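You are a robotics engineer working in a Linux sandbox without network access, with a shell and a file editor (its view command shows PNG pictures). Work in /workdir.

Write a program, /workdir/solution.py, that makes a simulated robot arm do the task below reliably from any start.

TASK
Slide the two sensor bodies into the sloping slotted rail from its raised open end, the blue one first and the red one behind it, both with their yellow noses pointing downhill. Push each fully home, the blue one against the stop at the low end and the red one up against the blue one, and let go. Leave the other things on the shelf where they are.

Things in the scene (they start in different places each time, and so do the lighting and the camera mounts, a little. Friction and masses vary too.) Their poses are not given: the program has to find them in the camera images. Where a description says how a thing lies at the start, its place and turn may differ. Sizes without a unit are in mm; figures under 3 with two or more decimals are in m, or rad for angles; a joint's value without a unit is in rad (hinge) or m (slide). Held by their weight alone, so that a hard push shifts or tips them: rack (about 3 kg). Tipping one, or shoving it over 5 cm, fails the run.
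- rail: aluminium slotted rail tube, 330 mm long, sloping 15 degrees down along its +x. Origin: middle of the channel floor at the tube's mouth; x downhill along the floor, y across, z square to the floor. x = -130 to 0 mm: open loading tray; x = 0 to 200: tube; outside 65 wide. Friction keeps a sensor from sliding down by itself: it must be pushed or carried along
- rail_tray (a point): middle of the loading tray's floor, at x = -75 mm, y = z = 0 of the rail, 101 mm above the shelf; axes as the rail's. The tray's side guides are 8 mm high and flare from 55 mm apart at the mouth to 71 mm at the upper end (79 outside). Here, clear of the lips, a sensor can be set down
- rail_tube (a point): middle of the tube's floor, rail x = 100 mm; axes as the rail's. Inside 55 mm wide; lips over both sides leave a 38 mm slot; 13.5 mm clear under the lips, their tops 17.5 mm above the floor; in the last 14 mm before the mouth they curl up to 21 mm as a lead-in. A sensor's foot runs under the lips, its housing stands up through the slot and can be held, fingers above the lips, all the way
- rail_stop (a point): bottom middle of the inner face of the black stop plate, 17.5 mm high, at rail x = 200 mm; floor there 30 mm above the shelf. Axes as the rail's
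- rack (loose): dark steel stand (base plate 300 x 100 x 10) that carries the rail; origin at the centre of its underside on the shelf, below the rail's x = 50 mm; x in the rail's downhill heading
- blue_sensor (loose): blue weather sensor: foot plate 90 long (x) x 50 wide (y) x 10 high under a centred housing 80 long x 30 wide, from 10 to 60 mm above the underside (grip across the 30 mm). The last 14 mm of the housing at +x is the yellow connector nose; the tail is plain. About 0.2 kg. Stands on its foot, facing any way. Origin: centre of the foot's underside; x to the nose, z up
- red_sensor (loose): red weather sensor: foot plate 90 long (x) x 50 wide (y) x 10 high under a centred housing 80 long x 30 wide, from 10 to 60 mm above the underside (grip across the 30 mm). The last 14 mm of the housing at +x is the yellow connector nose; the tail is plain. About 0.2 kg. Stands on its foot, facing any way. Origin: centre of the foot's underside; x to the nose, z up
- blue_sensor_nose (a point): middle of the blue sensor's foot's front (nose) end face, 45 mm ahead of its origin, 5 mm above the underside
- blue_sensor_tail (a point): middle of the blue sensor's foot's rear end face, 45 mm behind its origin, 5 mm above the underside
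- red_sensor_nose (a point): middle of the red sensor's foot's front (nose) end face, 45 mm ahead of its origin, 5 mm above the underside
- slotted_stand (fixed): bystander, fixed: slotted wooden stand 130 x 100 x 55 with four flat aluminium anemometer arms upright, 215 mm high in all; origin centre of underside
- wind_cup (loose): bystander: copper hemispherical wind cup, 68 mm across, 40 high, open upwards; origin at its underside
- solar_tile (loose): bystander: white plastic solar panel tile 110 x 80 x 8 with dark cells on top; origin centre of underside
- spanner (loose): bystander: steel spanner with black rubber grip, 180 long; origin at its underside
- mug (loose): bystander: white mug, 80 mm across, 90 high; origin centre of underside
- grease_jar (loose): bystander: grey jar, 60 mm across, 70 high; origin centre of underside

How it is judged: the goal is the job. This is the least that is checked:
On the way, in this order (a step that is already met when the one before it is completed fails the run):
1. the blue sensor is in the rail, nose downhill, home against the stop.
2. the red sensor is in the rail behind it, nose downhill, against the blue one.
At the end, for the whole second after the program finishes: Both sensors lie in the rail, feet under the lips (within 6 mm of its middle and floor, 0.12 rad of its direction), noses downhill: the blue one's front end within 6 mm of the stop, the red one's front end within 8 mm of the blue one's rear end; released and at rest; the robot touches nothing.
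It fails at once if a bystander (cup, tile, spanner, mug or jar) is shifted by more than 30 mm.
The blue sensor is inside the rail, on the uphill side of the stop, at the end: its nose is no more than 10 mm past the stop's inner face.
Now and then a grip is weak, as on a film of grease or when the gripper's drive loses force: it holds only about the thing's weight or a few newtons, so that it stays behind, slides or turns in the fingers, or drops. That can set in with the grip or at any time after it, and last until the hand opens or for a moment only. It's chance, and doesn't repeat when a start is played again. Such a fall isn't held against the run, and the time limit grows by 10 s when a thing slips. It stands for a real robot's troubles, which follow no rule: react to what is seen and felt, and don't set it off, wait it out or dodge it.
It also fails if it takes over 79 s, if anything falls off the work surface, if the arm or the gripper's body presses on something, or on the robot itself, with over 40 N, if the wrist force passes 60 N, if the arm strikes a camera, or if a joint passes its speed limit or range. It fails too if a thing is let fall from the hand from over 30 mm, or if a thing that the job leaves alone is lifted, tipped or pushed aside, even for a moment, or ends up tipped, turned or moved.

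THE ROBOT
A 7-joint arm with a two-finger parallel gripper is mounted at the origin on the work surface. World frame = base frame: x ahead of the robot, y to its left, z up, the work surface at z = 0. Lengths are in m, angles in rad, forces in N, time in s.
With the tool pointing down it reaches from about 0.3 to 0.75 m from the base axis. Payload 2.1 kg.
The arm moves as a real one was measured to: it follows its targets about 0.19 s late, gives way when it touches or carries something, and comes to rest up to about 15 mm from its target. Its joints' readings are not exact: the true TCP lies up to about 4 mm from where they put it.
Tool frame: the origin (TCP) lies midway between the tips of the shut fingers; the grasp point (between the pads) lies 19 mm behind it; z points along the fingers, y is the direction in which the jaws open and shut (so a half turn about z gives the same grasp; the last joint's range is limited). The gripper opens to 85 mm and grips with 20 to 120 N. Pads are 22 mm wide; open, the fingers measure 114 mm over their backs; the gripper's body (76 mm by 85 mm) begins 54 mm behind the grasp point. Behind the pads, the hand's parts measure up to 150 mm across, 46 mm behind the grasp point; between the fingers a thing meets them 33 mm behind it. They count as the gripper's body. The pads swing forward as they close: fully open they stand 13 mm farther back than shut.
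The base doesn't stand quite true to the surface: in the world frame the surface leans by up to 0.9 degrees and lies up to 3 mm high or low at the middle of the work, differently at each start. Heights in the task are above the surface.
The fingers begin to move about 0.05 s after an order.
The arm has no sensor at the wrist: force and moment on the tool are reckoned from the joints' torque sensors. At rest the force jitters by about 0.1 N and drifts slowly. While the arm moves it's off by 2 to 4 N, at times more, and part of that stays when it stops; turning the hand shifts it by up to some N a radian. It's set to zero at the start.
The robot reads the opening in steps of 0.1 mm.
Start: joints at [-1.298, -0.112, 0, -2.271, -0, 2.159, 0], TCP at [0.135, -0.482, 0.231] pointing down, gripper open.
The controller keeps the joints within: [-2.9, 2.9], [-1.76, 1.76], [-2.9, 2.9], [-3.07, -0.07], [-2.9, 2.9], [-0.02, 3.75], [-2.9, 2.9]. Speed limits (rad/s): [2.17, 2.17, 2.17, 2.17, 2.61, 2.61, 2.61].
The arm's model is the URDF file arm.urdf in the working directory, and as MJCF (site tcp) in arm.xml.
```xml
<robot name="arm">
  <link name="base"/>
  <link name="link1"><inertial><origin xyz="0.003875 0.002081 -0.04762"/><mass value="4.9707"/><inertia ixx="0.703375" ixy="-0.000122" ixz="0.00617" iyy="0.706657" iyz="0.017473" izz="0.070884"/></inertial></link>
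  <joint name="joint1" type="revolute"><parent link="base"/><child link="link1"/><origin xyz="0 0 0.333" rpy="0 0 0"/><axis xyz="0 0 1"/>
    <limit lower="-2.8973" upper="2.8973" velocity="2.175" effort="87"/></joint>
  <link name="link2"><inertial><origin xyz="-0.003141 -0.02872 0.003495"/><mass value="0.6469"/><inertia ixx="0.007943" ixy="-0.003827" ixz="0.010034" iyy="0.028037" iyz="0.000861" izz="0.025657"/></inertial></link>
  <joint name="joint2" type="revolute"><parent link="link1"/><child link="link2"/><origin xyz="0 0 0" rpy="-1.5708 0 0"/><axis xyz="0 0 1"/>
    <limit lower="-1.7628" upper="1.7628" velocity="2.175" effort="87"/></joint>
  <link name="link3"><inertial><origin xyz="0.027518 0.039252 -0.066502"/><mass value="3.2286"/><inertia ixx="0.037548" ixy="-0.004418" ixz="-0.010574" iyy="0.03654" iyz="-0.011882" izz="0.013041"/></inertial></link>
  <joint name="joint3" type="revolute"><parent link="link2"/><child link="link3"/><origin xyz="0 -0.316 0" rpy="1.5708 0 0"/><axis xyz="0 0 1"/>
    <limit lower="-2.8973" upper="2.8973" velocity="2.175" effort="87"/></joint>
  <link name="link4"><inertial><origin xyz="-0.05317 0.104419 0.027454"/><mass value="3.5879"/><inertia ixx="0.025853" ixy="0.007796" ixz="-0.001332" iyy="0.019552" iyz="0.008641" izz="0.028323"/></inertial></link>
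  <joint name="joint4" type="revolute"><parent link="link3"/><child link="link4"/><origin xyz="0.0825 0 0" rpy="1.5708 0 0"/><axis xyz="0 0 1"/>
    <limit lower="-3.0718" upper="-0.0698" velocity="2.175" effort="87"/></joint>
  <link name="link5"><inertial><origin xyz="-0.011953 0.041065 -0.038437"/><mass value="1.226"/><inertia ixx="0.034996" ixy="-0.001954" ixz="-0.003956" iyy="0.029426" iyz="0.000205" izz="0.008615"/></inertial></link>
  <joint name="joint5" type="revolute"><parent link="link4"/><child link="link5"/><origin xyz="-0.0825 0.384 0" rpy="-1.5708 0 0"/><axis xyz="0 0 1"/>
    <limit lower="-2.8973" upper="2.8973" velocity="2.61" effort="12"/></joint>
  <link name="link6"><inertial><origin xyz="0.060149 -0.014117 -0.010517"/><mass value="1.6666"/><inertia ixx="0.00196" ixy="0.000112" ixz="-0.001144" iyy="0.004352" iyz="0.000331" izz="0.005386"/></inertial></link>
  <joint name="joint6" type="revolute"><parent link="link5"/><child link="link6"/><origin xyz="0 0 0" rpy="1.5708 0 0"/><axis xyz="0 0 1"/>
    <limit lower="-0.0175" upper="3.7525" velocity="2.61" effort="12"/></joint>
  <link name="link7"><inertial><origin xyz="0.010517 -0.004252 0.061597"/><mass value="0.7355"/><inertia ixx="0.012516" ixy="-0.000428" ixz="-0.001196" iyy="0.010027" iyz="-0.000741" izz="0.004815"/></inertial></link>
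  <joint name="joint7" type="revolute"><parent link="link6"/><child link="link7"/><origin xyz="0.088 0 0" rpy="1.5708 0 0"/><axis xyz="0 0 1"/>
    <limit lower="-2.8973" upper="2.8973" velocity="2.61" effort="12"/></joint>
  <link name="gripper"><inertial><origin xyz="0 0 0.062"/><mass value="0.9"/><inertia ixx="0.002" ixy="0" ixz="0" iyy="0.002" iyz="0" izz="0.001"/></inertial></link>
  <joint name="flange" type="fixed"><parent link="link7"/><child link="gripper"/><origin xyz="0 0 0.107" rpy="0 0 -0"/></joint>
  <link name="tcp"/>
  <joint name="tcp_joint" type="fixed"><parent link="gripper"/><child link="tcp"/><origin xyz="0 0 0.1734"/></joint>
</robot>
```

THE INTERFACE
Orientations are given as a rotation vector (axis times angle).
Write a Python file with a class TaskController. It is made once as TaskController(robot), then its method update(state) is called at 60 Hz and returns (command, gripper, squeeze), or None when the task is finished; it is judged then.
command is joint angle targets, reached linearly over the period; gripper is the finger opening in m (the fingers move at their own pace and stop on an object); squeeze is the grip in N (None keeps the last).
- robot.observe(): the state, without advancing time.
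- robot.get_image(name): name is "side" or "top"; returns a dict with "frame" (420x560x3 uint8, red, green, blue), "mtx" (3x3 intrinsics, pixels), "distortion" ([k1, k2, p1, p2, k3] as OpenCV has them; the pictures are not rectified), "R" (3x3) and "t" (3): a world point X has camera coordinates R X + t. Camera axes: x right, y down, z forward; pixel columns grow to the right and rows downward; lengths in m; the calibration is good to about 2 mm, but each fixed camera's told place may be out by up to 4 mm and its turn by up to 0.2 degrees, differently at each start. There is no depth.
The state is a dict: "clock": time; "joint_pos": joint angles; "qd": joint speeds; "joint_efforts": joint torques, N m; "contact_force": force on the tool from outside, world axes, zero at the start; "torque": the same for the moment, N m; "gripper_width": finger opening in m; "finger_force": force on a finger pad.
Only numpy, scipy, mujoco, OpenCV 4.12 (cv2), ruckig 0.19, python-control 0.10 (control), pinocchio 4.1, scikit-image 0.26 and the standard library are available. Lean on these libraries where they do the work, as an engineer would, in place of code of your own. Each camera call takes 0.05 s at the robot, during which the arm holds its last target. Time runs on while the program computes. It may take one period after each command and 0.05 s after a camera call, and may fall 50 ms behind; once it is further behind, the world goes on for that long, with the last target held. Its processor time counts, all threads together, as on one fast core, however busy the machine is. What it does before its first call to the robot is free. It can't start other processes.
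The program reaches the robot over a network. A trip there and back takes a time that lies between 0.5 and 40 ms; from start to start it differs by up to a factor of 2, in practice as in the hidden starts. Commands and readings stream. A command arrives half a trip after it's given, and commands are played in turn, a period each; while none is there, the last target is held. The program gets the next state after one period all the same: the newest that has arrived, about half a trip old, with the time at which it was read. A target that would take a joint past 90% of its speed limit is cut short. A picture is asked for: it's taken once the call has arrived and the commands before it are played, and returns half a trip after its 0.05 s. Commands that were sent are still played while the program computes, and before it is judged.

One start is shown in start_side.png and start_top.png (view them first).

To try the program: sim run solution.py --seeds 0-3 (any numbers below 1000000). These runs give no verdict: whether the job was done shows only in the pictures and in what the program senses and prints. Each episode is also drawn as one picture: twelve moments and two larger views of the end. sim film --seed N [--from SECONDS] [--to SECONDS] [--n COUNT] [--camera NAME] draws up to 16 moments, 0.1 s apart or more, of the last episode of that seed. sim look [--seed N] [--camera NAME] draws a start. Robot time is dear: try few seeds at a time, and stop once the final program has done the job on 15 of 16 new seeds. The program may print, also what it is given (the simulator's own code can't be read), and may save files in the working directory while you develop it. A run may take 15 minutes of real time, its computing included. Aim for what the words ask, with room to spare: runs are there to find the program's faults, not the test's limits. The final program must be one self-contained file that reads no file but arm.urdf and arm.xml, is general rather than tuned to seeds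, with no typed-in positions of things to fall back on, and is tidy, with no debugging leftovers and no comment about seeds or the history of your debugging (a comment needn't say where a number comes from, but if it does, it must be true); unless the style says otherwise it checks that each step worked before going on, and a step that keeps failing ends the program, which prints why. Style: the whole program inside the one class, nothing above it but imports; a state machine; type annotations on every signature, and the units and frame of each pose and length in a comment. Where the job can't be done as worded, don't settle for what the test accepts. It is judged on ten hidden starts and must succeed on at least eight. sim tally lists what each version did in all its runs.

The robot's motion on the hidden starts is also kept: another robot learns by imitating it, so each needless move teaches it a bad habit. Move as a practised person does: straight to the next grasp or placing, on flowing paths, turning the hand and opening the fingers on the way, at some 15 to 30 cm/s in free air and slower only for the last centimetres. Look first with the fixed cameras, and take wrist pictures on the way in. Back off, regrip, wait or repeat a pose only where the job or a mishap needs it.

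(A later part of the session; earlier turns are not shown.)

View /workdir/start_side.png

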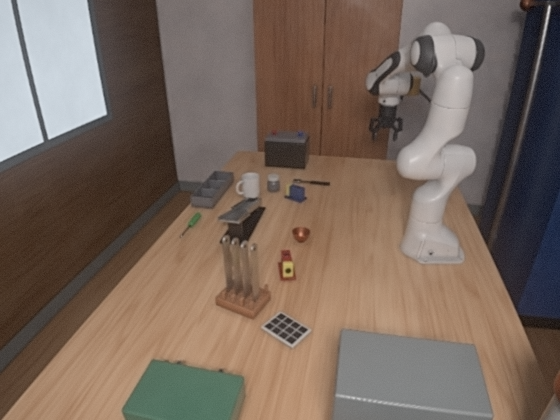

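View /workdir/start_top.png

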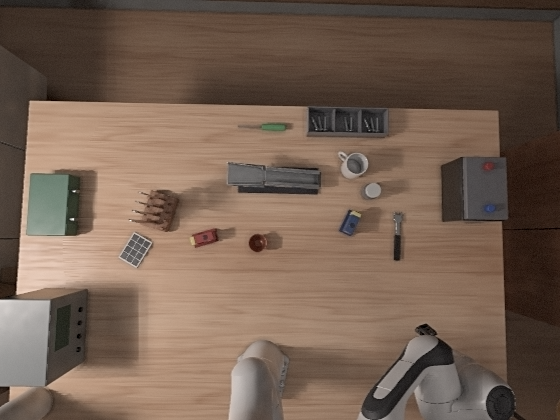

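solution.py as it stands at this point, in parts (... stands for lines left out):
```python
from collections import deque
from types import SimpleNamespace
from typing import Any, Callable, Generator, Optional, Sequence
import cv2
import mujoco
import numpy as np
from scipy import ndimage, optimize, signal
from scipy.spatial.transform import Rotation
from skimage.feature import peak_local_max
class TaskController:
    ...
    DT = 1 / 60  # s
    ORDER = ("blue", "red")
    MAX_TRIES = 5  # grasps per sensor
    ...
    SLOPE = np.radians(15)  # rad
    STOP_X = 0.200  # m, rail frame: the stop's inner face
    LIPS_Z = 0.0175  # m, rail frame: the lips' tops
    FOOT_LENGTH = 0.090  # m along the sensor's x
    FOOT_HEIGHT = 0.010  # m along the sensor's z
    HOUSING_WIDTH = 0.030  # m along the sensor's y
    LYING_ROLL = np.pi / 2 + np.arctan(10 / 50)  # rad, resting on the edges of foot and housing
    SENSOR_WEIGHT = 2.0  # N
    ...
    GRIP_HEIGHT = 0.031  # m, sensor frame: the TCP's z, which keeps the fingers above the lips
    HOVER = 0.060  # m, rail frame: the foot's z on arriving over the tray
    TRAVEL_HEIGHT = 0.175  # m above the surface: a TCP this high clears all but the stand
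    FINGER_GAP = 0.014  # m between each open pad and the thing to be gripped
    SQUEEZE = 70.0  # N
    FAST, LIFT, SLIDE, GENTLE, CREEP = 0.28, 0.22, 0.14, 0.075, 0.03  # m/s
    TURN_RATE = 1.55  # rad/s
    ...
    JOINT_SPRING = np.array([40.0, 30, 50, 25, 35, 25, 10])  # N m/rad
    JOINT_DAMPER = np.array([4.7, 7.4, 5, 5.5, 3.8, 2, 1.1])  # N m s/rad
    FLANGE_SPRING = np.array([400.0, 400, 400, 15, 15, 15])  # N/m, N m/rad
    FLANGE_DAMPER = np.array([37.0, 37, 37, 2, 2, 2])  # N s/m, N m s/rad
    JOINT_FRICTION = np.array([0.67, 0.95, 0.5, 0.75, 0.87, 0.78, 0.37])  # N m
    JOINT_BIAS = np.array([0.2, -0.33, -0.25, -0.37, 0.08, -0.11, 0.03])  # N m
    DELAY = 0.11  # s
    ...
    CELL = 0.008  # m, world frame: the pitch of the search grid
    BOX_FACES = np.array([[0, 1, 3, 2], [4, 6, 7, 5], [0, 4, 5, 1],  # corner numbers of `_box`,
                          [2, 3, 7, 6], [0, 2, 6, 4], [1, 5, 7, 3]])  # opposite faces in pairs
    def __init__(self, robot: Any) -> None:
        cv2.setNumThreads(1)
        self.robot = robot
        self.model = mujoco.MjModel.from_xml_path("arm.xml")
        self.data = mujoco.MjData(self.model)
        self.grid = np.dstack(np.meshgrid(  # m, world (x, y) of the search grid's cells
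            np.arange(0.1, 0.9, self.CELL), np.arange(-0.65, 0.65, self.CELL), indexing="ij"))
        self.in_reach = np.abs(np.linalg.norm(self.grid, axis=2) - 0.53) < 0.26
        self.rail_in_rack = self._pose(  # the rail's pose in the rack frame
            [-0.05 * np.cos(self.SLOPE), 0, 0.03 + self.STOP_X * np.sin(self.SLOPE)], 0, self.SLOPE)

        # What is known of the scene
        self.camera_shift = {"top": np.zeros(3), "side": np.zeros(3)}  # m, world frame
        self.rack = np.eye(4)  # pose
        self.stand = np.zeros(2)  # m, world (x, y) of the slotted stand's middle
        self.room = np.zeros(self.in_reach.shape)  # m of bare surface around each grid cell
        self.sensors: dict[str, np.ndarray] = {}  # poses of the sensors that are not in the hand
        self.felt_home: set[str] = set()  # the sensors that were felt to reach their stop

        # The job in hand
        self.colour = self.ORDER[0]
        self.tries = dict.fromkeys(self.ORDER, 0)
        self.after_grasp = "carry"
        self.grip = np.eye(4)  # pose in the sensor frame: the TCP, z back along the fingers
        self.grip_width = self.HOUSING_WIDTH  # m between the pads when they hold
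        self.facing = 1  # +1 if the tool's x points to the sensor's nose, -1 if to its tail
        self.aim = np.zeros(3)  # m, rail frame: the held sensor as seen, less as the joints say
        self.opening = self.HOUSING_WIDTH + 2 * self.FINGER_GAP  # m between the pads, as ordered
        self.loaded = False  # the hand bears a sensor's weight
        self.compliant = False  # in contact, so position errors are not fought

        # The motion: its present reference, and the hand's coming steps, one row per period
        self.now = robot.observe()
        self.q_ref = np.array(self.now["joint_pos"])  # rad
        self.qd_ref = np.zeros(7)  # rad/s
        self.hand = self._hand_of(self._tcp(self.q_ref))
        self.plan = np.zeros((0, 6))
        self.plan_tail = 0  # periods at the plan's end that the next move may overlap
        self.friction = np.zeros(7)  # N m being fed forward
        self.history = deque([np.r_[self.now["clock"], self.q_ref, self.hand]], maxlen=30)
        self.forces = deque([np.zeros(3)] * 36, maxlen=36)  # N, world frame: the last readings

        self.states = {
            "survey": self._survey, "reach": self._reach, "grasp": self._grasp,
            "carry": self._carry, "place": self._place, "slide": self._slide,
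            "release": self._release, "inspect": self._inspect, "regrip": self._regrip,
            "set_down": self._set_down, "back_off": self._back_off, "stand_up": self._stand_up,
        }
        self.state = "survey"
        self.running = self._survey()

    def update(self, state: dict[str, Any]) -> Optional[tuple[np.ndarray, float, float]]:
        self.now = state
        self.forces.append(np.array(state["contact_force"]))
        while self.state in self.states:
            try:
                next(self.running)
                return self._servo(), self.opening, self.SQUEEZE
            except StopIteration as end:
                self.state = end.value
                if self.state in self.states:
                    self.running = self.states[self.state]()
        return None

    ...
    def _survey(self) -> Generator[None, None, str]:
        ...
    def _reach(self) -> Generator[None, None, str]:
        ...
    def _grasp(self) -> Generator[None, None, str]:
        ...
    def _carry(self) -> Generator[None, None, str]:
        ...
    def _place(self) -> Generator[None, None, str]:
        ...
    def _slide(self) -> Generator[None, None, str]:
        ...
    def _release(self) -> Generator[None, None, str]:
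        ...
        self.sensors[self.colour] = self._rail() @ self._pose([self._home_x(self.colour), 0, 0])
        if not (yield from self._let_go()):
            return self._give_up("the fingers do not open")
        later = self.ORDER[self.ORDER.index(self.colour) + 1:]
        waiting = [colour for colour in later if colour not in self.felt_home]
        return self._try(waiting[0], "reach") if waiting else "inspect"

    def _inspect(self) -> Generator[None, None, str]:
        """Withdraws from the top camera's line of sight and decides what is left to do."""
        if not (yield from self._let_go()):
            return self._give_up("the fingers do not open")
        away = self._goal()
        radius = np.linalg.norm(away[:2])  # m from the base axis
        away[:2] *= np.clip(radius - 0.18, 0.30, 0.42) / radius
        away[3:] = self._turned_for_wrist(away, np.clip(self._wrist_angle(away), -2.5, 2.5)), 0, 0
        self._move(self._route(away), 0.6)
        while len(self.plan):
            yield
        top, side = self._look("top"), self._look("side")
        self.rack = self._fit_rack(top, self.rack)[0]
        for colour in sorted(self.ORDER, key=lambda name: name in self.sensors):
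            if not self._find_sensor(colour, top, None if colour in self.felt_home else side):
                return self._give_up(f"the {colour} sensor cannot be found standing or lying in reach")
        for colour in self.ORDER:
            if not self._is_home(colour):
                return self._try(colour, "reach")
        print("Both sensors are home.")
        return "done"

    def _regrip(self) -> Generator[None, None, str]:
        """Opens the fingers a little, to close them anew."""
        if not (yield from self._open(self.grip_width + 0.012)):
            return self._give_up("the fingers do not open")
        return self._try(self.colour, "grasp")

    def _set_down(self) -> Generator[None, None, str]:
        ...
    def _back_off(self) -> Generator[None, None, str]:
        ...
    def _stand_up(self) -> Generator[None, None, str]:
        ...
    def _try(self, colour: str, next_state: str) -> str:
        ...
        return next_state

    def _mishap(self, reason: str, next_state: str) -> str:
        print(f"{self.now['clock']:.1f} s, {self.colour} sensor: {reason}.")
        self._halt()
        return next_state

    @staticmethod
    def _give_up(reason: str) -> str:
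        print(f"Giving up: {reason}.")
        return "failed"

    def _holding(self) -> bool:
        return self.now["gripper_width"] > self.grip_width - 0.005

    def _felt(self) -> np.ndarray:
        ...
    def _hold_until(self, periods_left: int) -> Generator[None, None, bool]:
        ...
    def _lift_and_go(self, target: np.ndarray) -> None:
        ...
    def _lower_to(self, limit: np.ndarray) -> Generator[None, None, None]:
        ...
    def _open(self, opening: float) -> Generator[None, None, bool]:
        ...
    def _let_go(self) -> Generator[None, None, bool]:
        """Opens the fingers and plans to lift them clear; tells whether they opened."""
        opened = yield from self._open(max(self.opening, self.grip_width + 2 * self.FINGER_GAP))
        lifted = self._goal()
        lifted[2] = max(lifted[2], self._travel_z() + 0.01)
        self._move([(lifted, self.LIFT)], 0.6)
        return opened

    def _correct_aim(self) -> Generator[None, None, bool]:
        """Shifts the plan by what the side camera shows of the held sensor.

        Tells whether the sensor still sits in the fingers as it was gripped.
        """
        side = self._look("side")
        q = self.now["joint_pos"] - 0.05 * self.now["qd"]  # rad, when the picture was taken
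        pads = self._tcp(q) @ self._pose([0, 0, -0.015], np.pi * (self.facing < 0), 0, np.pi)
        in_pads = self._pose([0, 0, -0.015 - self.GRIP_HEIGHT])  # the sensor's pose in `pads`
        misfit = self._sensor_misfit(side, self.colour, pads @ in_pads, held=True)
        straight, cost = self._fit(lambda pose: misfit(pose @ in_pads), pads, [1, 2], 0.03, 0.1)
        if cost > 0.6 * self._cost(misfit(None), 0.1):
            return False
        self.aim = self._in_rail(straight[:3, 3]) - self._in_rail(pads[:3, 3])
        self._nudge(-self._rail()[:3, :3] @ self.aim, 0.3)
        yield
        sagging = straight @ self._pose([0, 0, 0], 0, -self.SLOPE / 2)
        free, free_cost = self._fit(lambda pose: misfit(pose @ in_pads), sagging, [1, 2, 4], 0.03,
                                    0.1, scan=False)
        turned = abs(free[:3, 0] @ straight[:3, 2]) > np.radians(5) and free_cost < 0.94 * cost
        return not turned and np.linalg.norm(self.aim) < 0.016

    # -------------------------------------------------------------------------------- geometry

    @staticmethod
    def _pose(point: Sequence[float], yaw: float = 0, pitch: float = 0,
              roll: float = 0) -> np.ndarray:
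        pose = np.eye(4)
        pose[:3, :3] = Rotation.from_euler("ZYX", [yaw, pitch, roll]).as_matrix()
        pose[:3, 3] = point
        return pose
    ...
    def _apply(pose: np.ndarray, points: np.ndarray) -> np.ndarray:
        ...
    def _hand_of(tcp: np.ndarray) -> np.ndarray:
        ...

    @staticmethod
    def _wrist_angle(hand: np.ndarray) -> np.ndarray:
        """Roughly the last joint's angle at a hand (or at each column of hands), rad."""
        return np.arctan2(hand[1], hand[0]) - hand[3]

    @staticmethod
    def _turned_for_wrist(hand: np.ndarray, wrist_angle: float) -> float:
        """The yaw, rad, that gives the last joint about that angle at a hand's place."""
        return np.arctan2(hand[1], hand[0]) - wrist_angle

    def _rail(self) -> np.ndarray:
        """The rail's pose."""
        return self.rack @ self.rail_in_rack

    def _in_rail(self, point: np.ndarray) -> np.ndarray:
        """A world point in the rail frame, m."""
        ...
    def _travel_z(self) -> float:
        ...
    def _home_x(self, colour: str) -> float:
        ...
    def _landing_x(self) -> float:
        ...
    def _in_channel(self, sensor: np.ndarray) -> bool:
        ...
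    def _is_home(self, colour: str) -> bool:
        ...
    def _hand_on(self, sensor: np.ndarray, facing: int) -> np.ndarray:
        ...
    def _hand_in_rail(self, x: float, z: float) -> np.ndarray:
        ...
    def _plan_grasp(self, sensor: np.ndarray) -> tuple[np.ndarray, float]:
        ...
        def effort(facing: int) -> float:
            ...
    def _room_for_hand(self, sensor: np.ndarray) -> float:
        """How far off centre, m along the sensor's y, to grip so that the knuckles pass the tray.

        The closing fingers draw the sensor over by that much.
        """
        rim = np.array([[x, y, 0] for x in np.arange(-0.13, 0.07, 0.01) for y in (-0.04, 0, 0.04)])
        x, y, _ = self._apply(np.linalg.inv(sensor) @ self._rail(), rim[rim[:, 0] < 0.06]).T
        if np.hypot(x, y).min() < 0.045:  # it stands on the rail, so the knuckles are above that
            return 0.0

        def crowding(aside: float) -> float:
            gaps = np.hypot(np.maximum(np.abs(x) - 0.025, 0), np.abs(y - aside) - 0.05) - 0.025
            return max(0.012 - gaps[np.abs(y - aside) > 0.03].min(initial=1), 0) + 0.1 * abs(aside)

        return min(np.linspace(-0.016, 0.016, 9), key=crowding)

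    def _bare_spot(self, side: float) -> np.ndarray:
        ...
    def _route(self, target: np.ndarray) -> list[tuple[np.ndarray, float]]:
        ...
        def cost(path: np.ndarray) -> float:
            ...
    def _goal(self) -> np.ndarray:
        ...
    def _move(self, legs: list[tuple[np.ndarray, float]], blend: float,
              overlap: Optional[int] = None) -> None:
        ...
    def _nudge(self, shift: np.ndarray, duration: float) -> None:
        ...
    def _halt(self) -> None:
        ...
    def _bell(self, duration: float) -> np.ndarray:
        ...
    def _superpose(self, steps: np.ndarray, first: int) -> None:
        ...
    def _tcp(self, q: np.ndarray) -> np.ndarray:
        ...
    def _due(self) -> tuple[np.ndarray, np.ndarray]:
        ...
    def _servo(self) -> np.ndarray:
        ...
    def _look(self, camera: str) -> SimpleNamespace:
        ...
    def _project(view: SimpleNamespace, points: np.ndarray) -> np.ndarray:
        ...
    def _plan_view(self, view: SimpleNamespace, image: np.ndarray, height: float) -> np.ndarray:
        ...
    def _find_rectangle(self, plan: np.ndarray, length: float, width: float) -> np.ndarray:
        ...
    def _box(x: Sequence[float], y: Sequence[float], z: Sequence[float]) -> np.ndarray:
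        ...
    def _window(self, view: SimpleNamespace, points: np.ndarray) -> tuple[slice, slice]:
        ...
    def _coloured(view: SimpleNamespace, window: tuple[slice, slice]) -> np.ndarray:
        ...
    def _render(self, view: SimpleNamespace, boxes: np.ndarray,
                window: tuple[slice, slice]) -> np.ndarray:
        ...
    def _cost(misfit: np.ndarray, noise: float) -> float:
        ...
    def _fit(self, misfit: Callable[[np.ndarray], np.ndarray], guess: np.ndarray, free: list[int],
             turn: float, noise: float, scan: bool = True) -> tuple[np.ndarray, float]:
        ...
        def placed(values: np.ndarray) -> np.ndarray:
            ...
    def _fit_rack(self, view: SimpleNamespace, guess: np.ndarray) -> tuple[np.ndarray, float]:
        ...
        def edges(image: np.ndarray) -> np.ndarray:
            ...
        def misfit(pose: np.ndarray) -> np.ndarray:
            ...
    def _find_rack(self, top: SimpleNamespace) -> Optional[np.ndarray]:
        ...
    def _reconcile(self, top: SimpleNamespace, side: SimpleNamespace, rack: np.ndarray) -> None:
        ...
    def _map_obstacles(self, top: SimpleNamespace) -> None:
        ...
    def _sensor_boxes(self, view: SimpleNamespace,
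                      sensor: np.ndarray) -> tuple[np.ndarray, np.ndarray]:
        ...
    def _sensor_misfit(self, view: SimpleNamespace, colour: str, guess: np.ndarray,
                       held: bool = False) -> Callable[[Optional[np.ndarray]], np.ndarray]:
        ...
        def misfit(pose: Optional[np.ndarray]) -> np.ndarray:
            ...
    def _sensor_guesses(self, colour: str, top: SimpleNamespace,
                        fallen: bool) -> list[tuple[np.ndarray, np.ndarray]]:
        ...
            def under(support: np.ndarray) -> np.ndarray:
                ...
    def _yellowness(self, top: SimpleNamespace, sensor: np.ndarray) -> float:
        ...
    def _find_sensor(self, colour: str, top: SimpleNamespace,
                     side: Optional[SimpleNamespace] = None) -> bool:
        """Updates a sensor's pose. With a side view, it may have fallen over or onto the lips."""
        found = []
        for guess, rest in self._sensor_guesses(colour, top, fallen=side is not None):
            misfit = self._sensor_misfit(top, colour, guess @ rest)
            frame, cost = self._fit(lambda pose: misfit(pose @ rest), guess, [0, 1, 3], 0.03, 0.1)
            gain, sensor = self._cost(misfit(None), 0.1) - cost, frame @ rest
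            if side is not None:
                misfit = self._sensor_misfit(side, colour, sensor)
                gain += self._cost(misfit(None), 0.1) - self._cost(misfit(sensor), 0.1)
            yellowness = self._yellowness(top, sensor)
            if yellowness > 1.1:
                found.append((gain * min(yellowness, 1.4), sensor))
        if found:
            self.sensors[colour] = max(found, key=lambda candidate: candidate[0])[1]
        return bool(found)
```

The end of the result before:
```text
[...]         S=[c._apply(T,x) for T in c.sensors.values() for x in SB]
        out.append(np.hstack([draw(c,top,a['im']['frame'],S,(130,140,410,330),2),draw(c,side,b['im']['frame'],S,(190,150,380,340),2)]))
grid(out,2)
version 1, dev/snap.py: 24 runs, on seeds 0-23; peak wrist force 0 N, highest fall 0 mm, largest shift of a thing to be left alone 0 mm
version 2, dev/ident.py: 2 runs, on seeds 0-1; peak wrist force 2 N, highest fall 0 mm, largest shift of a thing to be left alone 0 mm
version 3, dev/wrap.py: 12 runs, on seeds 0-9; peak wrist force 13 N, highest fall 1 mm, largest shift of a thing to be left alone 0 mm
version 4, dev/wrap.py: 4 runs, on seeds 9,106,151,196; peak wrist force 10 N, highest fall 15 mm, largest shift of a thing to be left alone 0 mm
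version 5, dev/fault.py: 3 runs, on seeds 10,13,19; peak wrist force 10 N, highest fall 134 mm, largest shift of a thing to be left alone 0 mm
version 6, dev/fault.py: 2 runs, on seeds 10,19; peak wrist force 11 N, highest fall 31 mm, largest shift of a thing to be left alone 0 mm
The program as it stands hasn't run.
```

```bash
cd /workdir/dev && cat off.py && cd .. && OMP_NUM_THREADS=1 PYTHONPATH=dev python -c "
from off import *
d=ld(2)
for n in ('top','side'):
    R=np.array(d[n]['R']); print(n,-R.T@d[n]['t'], R[2])
P=[]
for s in range(24):
    d=ld(s); c=TC(Fake(d)); top=c._look('top'); c.rack=c._find_rack(top)
    for n in c.ORDER: c._find_sensor(n,top)
    c._map_obstacles(top)
    print(s,c._rail()[:2,3].round(2),round(np.degrees(np.arctan2(c.rack[1,0],c.rack[0,0]))),[T[:2,3].round(2) for T in c.sensors.values()],c.stand.round(2))
"
```

View /workdir/start_top.png

```text
from common import *
import sys,os,time; os.chdir('/workdir'); sys.path.insert(0,'/workdir'); sys.dont_write_bytecode=True
from solution import TaskController as TC
class Fake:
    def __init__(s,d): s.d=d
    def observe(s): return s.d['s']
    def get_image(s,n): return s.d[n]
def draw(c,v,frame,S,roi,k=5,col=(0,255,0)):
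    a,b,e,f=roi; im=cv2.resize(frame[b:f,a:e],None,fx=k,fy=k,interpolation=cv2.INTER_CUBIC)
    for s in S:
        uv=(c._project(v,s)-[a,b]+.5)*k-.5
        for F in c.BOX_FACES:
            Q=uv[F];E=np.roll(Q,-1,0)-Q
            if (Q[:,0]*E[:,1]-Q[:,1]*E[:,0]).sum()<0: cv2.polylines(im,[(Q*16).astype(np.int32)],True,col,1,cv2.LINE_AA,4)
    return im
SB=np.array([TC._box((-45,45),(-25,25),(0,10)),TC._box((-40,40),(-15,15),(10,60))])
if __name__=='__main__':
    out=[]
    for i in range(24):
        d=ld(i); c=TC(Fake(d)); t=time.process_time(); c.update(d['s']); t=time.process_time()-t
        tr=c._apply(c._rail(),np.array([-.1,0,0]))
        print(i,c.state,round(t,2),(c.camera_shift['top']*1e3).round(1),(c.camera_shift['side']*1e3).round(1),c.stand,'tray',np.linalg.norm(tr[:2]-c.stand).round(3),[np.linalg.norm(T[:2,3]-c.stand).round(3) for T in c.sensors.values()])
        v=c._look('top'); out.append(draw(c,v,d['top']['frame'],[c._apply(c._pose([*c.stand,0]),c._box((-4,4),(-4,4),(0,215)))]+[c._apply(T,b) for T in c.sensors.values() for b in SB[:1]],(100,130,400,290),1))
    grid(out,6)
Traceback (most recent call last):
  File "<string>", line 2, in <module>
    from off import *
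  File "/workdir/dev/off.py", line 1, in <module>
    from common import *
  File "/workdir/dev/common.py", line 1, in <module>
    import pickle,numpy as np,cv2
ModuleNotFoundError: No module named 'cv2'
```

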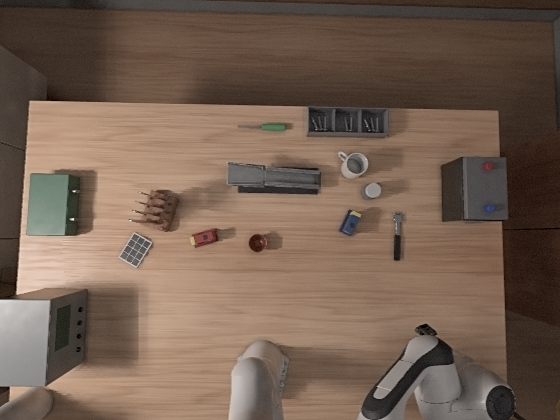

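```bash
cd /workdir/dev && OMP_NUM_THREADS=1 python -c "
from off import *
d=ld(2)
for n in ('top','side'):
    R=np.array(d[n]['R']); print(n,-R.T@d[n]['t'], R[2])
P=[]
for s in range(24):
    d=ld(s); c=TC(Fake(d)); top=c._look('top'); c.rack=c._find_rack(top)
    for n in c.ORDER: c._find_sensor(n,top)
    c._map_obstacles(top)
    print(s,c._rail()[:2,3].round(2),round(np.degrees(np.arctan2(c.rack[1,0],c.rack[0,0]))),[T[:2,3].round(2) for T in c.sensors.values()],c.stand.round(2))
"
```

```text
top [ 0.4461 -0.0735  1.2199] [ 0.0594  0.0407 -0.9974]
side [0.2207 1.2252 0.7718] [ 0.2058 -0.8662 -0.4554]
0 [0.69 0.06] -101 [array([ 0.57, -0.24]), array([0.37, 0.35])] [0.61 0.33]
1 [0.52 0.14] -80 [array([ 0.46, -0.21]), array([0.34, 0.3 ])] [0.56 0.49]
2 [0.57 0.01] -99 [array([ 0.4, -0.2]), array([0.45, 0.35])] [0.64 0.29]
3 [0.66 0.02] -88 [array([ 0.54, -0.29]), array([0.51, 0.12])] [0.69 0.3 ]
4 [0.64 0.05] -100 [array([ 0.44, -0.16]), array([0.56, 0.22])] [0.67 0.37]
5 [ 0.6  -0.03] -95 [array([0.5 , 0.21]), array([ 0.44, -0.22])] [0.57 0.47]
6 [0.54 0.03] -93 [array([0.38, 0.32]), array([ 0.39, -0.34])] [0.64 0.33]
7 [0.64 0.03] -96 [array([ 0.56, -0.26]), array([0.48, 0.22])] [0.65 0.31]
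8 [0.66 0.09] -83 [array([0.46, 0.15]), array([ 0.37, -0.33])] [0.55 0.45]
9 [ 0.57 -0.07] -84 [array([0.43, 0.31]), array([ 0.35, -0.34])] [0.59 0.37]
10 [0.61 0.08] -98 [array([ 0.43, -0.18]), array([0.42, 0.21])] [0.62 0.37]
11 [0.62 0.09] -101 [array([0.52, 0.32]), array([ 0.43, -0.25])] [0.56 0.45]
12 [0.62 0.13] -97 [array([ 0.37, -0.26]), array([0.5 , 0.24])] [0.65 0.32]
13 [0.68 0.13] -96 [array([ 0.5, -0.1]), array([0.44, 0.38])] [0.6  0.41]
14 [0.61 0.03] -82 [array([0.5 , 0.18]), array([ 0.49, -0.16])] [0.66 0.33]
15 [0.59 0.03] -101 [array([0.43, 0.29]), array([ 0.44, -0.04])] [0.53 0.44]
16 [0.57 0.03] -93 [array([ 0.46, -0.22]), array([0.42, 0.2 ])] [0.53 0.35]
17 [ 0.61 -0.02] -93 [array([0.44, 0.26]), array([ 0.36, -0.34])] [0.64 0.32]
18 [0.68 0.09] -100 [array([0.53, 0.16]), array([ 0.51, -0.3 ])] [0.61 0.37]
19 [0.65 0.02] -100 [array([0.33, 0.33]), array([ 0.45, -0.28])] [0.67 0.33]
20 [ 0.66 -0.01] -89 [array([0.49, 0.07]), array([ 0.48, -0.33])] [0.54 0.37]
21 [0.57 0.09] -100 [array([0.48, 0.26]), array([ 0.38, -0.23])] [0.56 0.47]
22 [0.66 0.03] -87 [array([0.56, 0.31]), array([ 0.43, -0.14])] [0.6  0.43]
23 [0.62 0.13] -99 [array([ 0.54, -0.17]), array([0.42, 0.24])] [0.59 0.32]
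```

```bash
cd /workdir && cp solution.py dev/v_before_inspect.py && python - <<'EOF'
s=open('solution.py').read()
a=s.index('    def _inspect(self)'); b=s.index('    def _regrip(self)')
s=s[:a]+'''    def _inspect(self) -> Generator[None, None, str]:
        """Withdraws from the top camera's line of sight and decides what is left to do."""
        if not (yield from self._let_go()):
            return self._give_up("the fingers do not open")
        fallen = self.previous not in ("slide", "release", "back_off")
        yield from self._withdraw(0.30 if fallen else 0.42, 0)
        if not self._look_again(fallen):  # the arm may be hiding one
            yield from self._withdraw(0.30, -0.6 * np.sign(self.hand[1]))
            if not self._look_again(True):
                return self._give_up("a sensor cannot be found standing or lying within reach")
        for colour in self.ORDER:
            if not self._is_home(colour):
                return self._try(colour, "reach")
        print("Both sensors are home.")
        return "done"

'''+s[b:]
a=s.index('    def _correct_aim(self)')
s=s[:a]+'''    def _withdraw(self, farthest: float, swing: float) -> Generator[None, None, None]:
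        """Draws the hand back to within a distance, m, of the base axis, swinging about it, rad."""
        away = self._goal()
        radius = np.clip(np.linalg.norm(away[:2]) - 0.18, 0.30, farthest)
        azimuth = np.arctan2(away[1], away[0]) + swing
        away[:2] = radius * np.cos(azimuth), radius * np.sin(azimuth)
        away[3:] = azimuth - np.clip(self._wrist_angle(away), -2.5, 2.5), 0, 0
        self._move(self._route(away), 0.6)
        while len(self.plan):
            yield

    def _look_again(self, fallen: bool) -> bool:
        """Finds the rack and the sensors handled so far; the last one may have `fallen` over."""
        top = self._look("top")
        side = self._look("side") if fallen else None
        self.rack = self._fit_rack(top, self.rack)[0]
        others = [name for name in self.ORDER if name != self.colour and self.tries[name]]
        return (all(self._find_sensor(name, top) for name in others)
                and self._find_sensor(self.colour, top, side))

'''+s[a:]
a=s.index('    @staticmethod\n    def _turned_for_wrist'); b=s.index('    def _rail(self)')
s=s[:a]+s[b:]
s=s.replace('''        self.state = "survey"
        self.running''','''        self.state = self.previous = "survey"
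        self.running''')
s=s.replace("                self.state = end.value\n","                self.previous, self.state = self.state, end.value\n")
s=s.replace("if yellowness > 1.1:","if yellowness > 1.2:")
s=s.replace('''for x in np.arange(-0.13, 0.07, 0.01) for y in (-0.04, 0, 0.04)])
        x, y, _ = self._apply(np.linalg.inv(sensor) @ self._rail(), rim[rim[:, 0] < 0.06]).T''','''for x in np.linspace(-0.13, 0.05, 19) for y in (-0.04, 0, 0.04)])
        x, y, _ = self._apply(np.linalg.inv(sensor) @ self._rail(), rim).T''')
open('solution.py','w').write(s)
EOF
grep -n "_turned_for_wrist" solution.py; awk 'length>100{print FILENAME":"FNR": "length}' solution.py
```

```text
solution.py:32: 101
solution.py:477: 102
solution.py:489: 105
solution.py:515: 103
solution.py:659: 103
solution.py:733: 102
solution.py:783: 103
solution.py:787: 101
solution.py:826: 103
solution.py:862: 101
solution.py:875: 106
solution.py:876: 104
solution.py:901: 102
solution.py:916: 103
```

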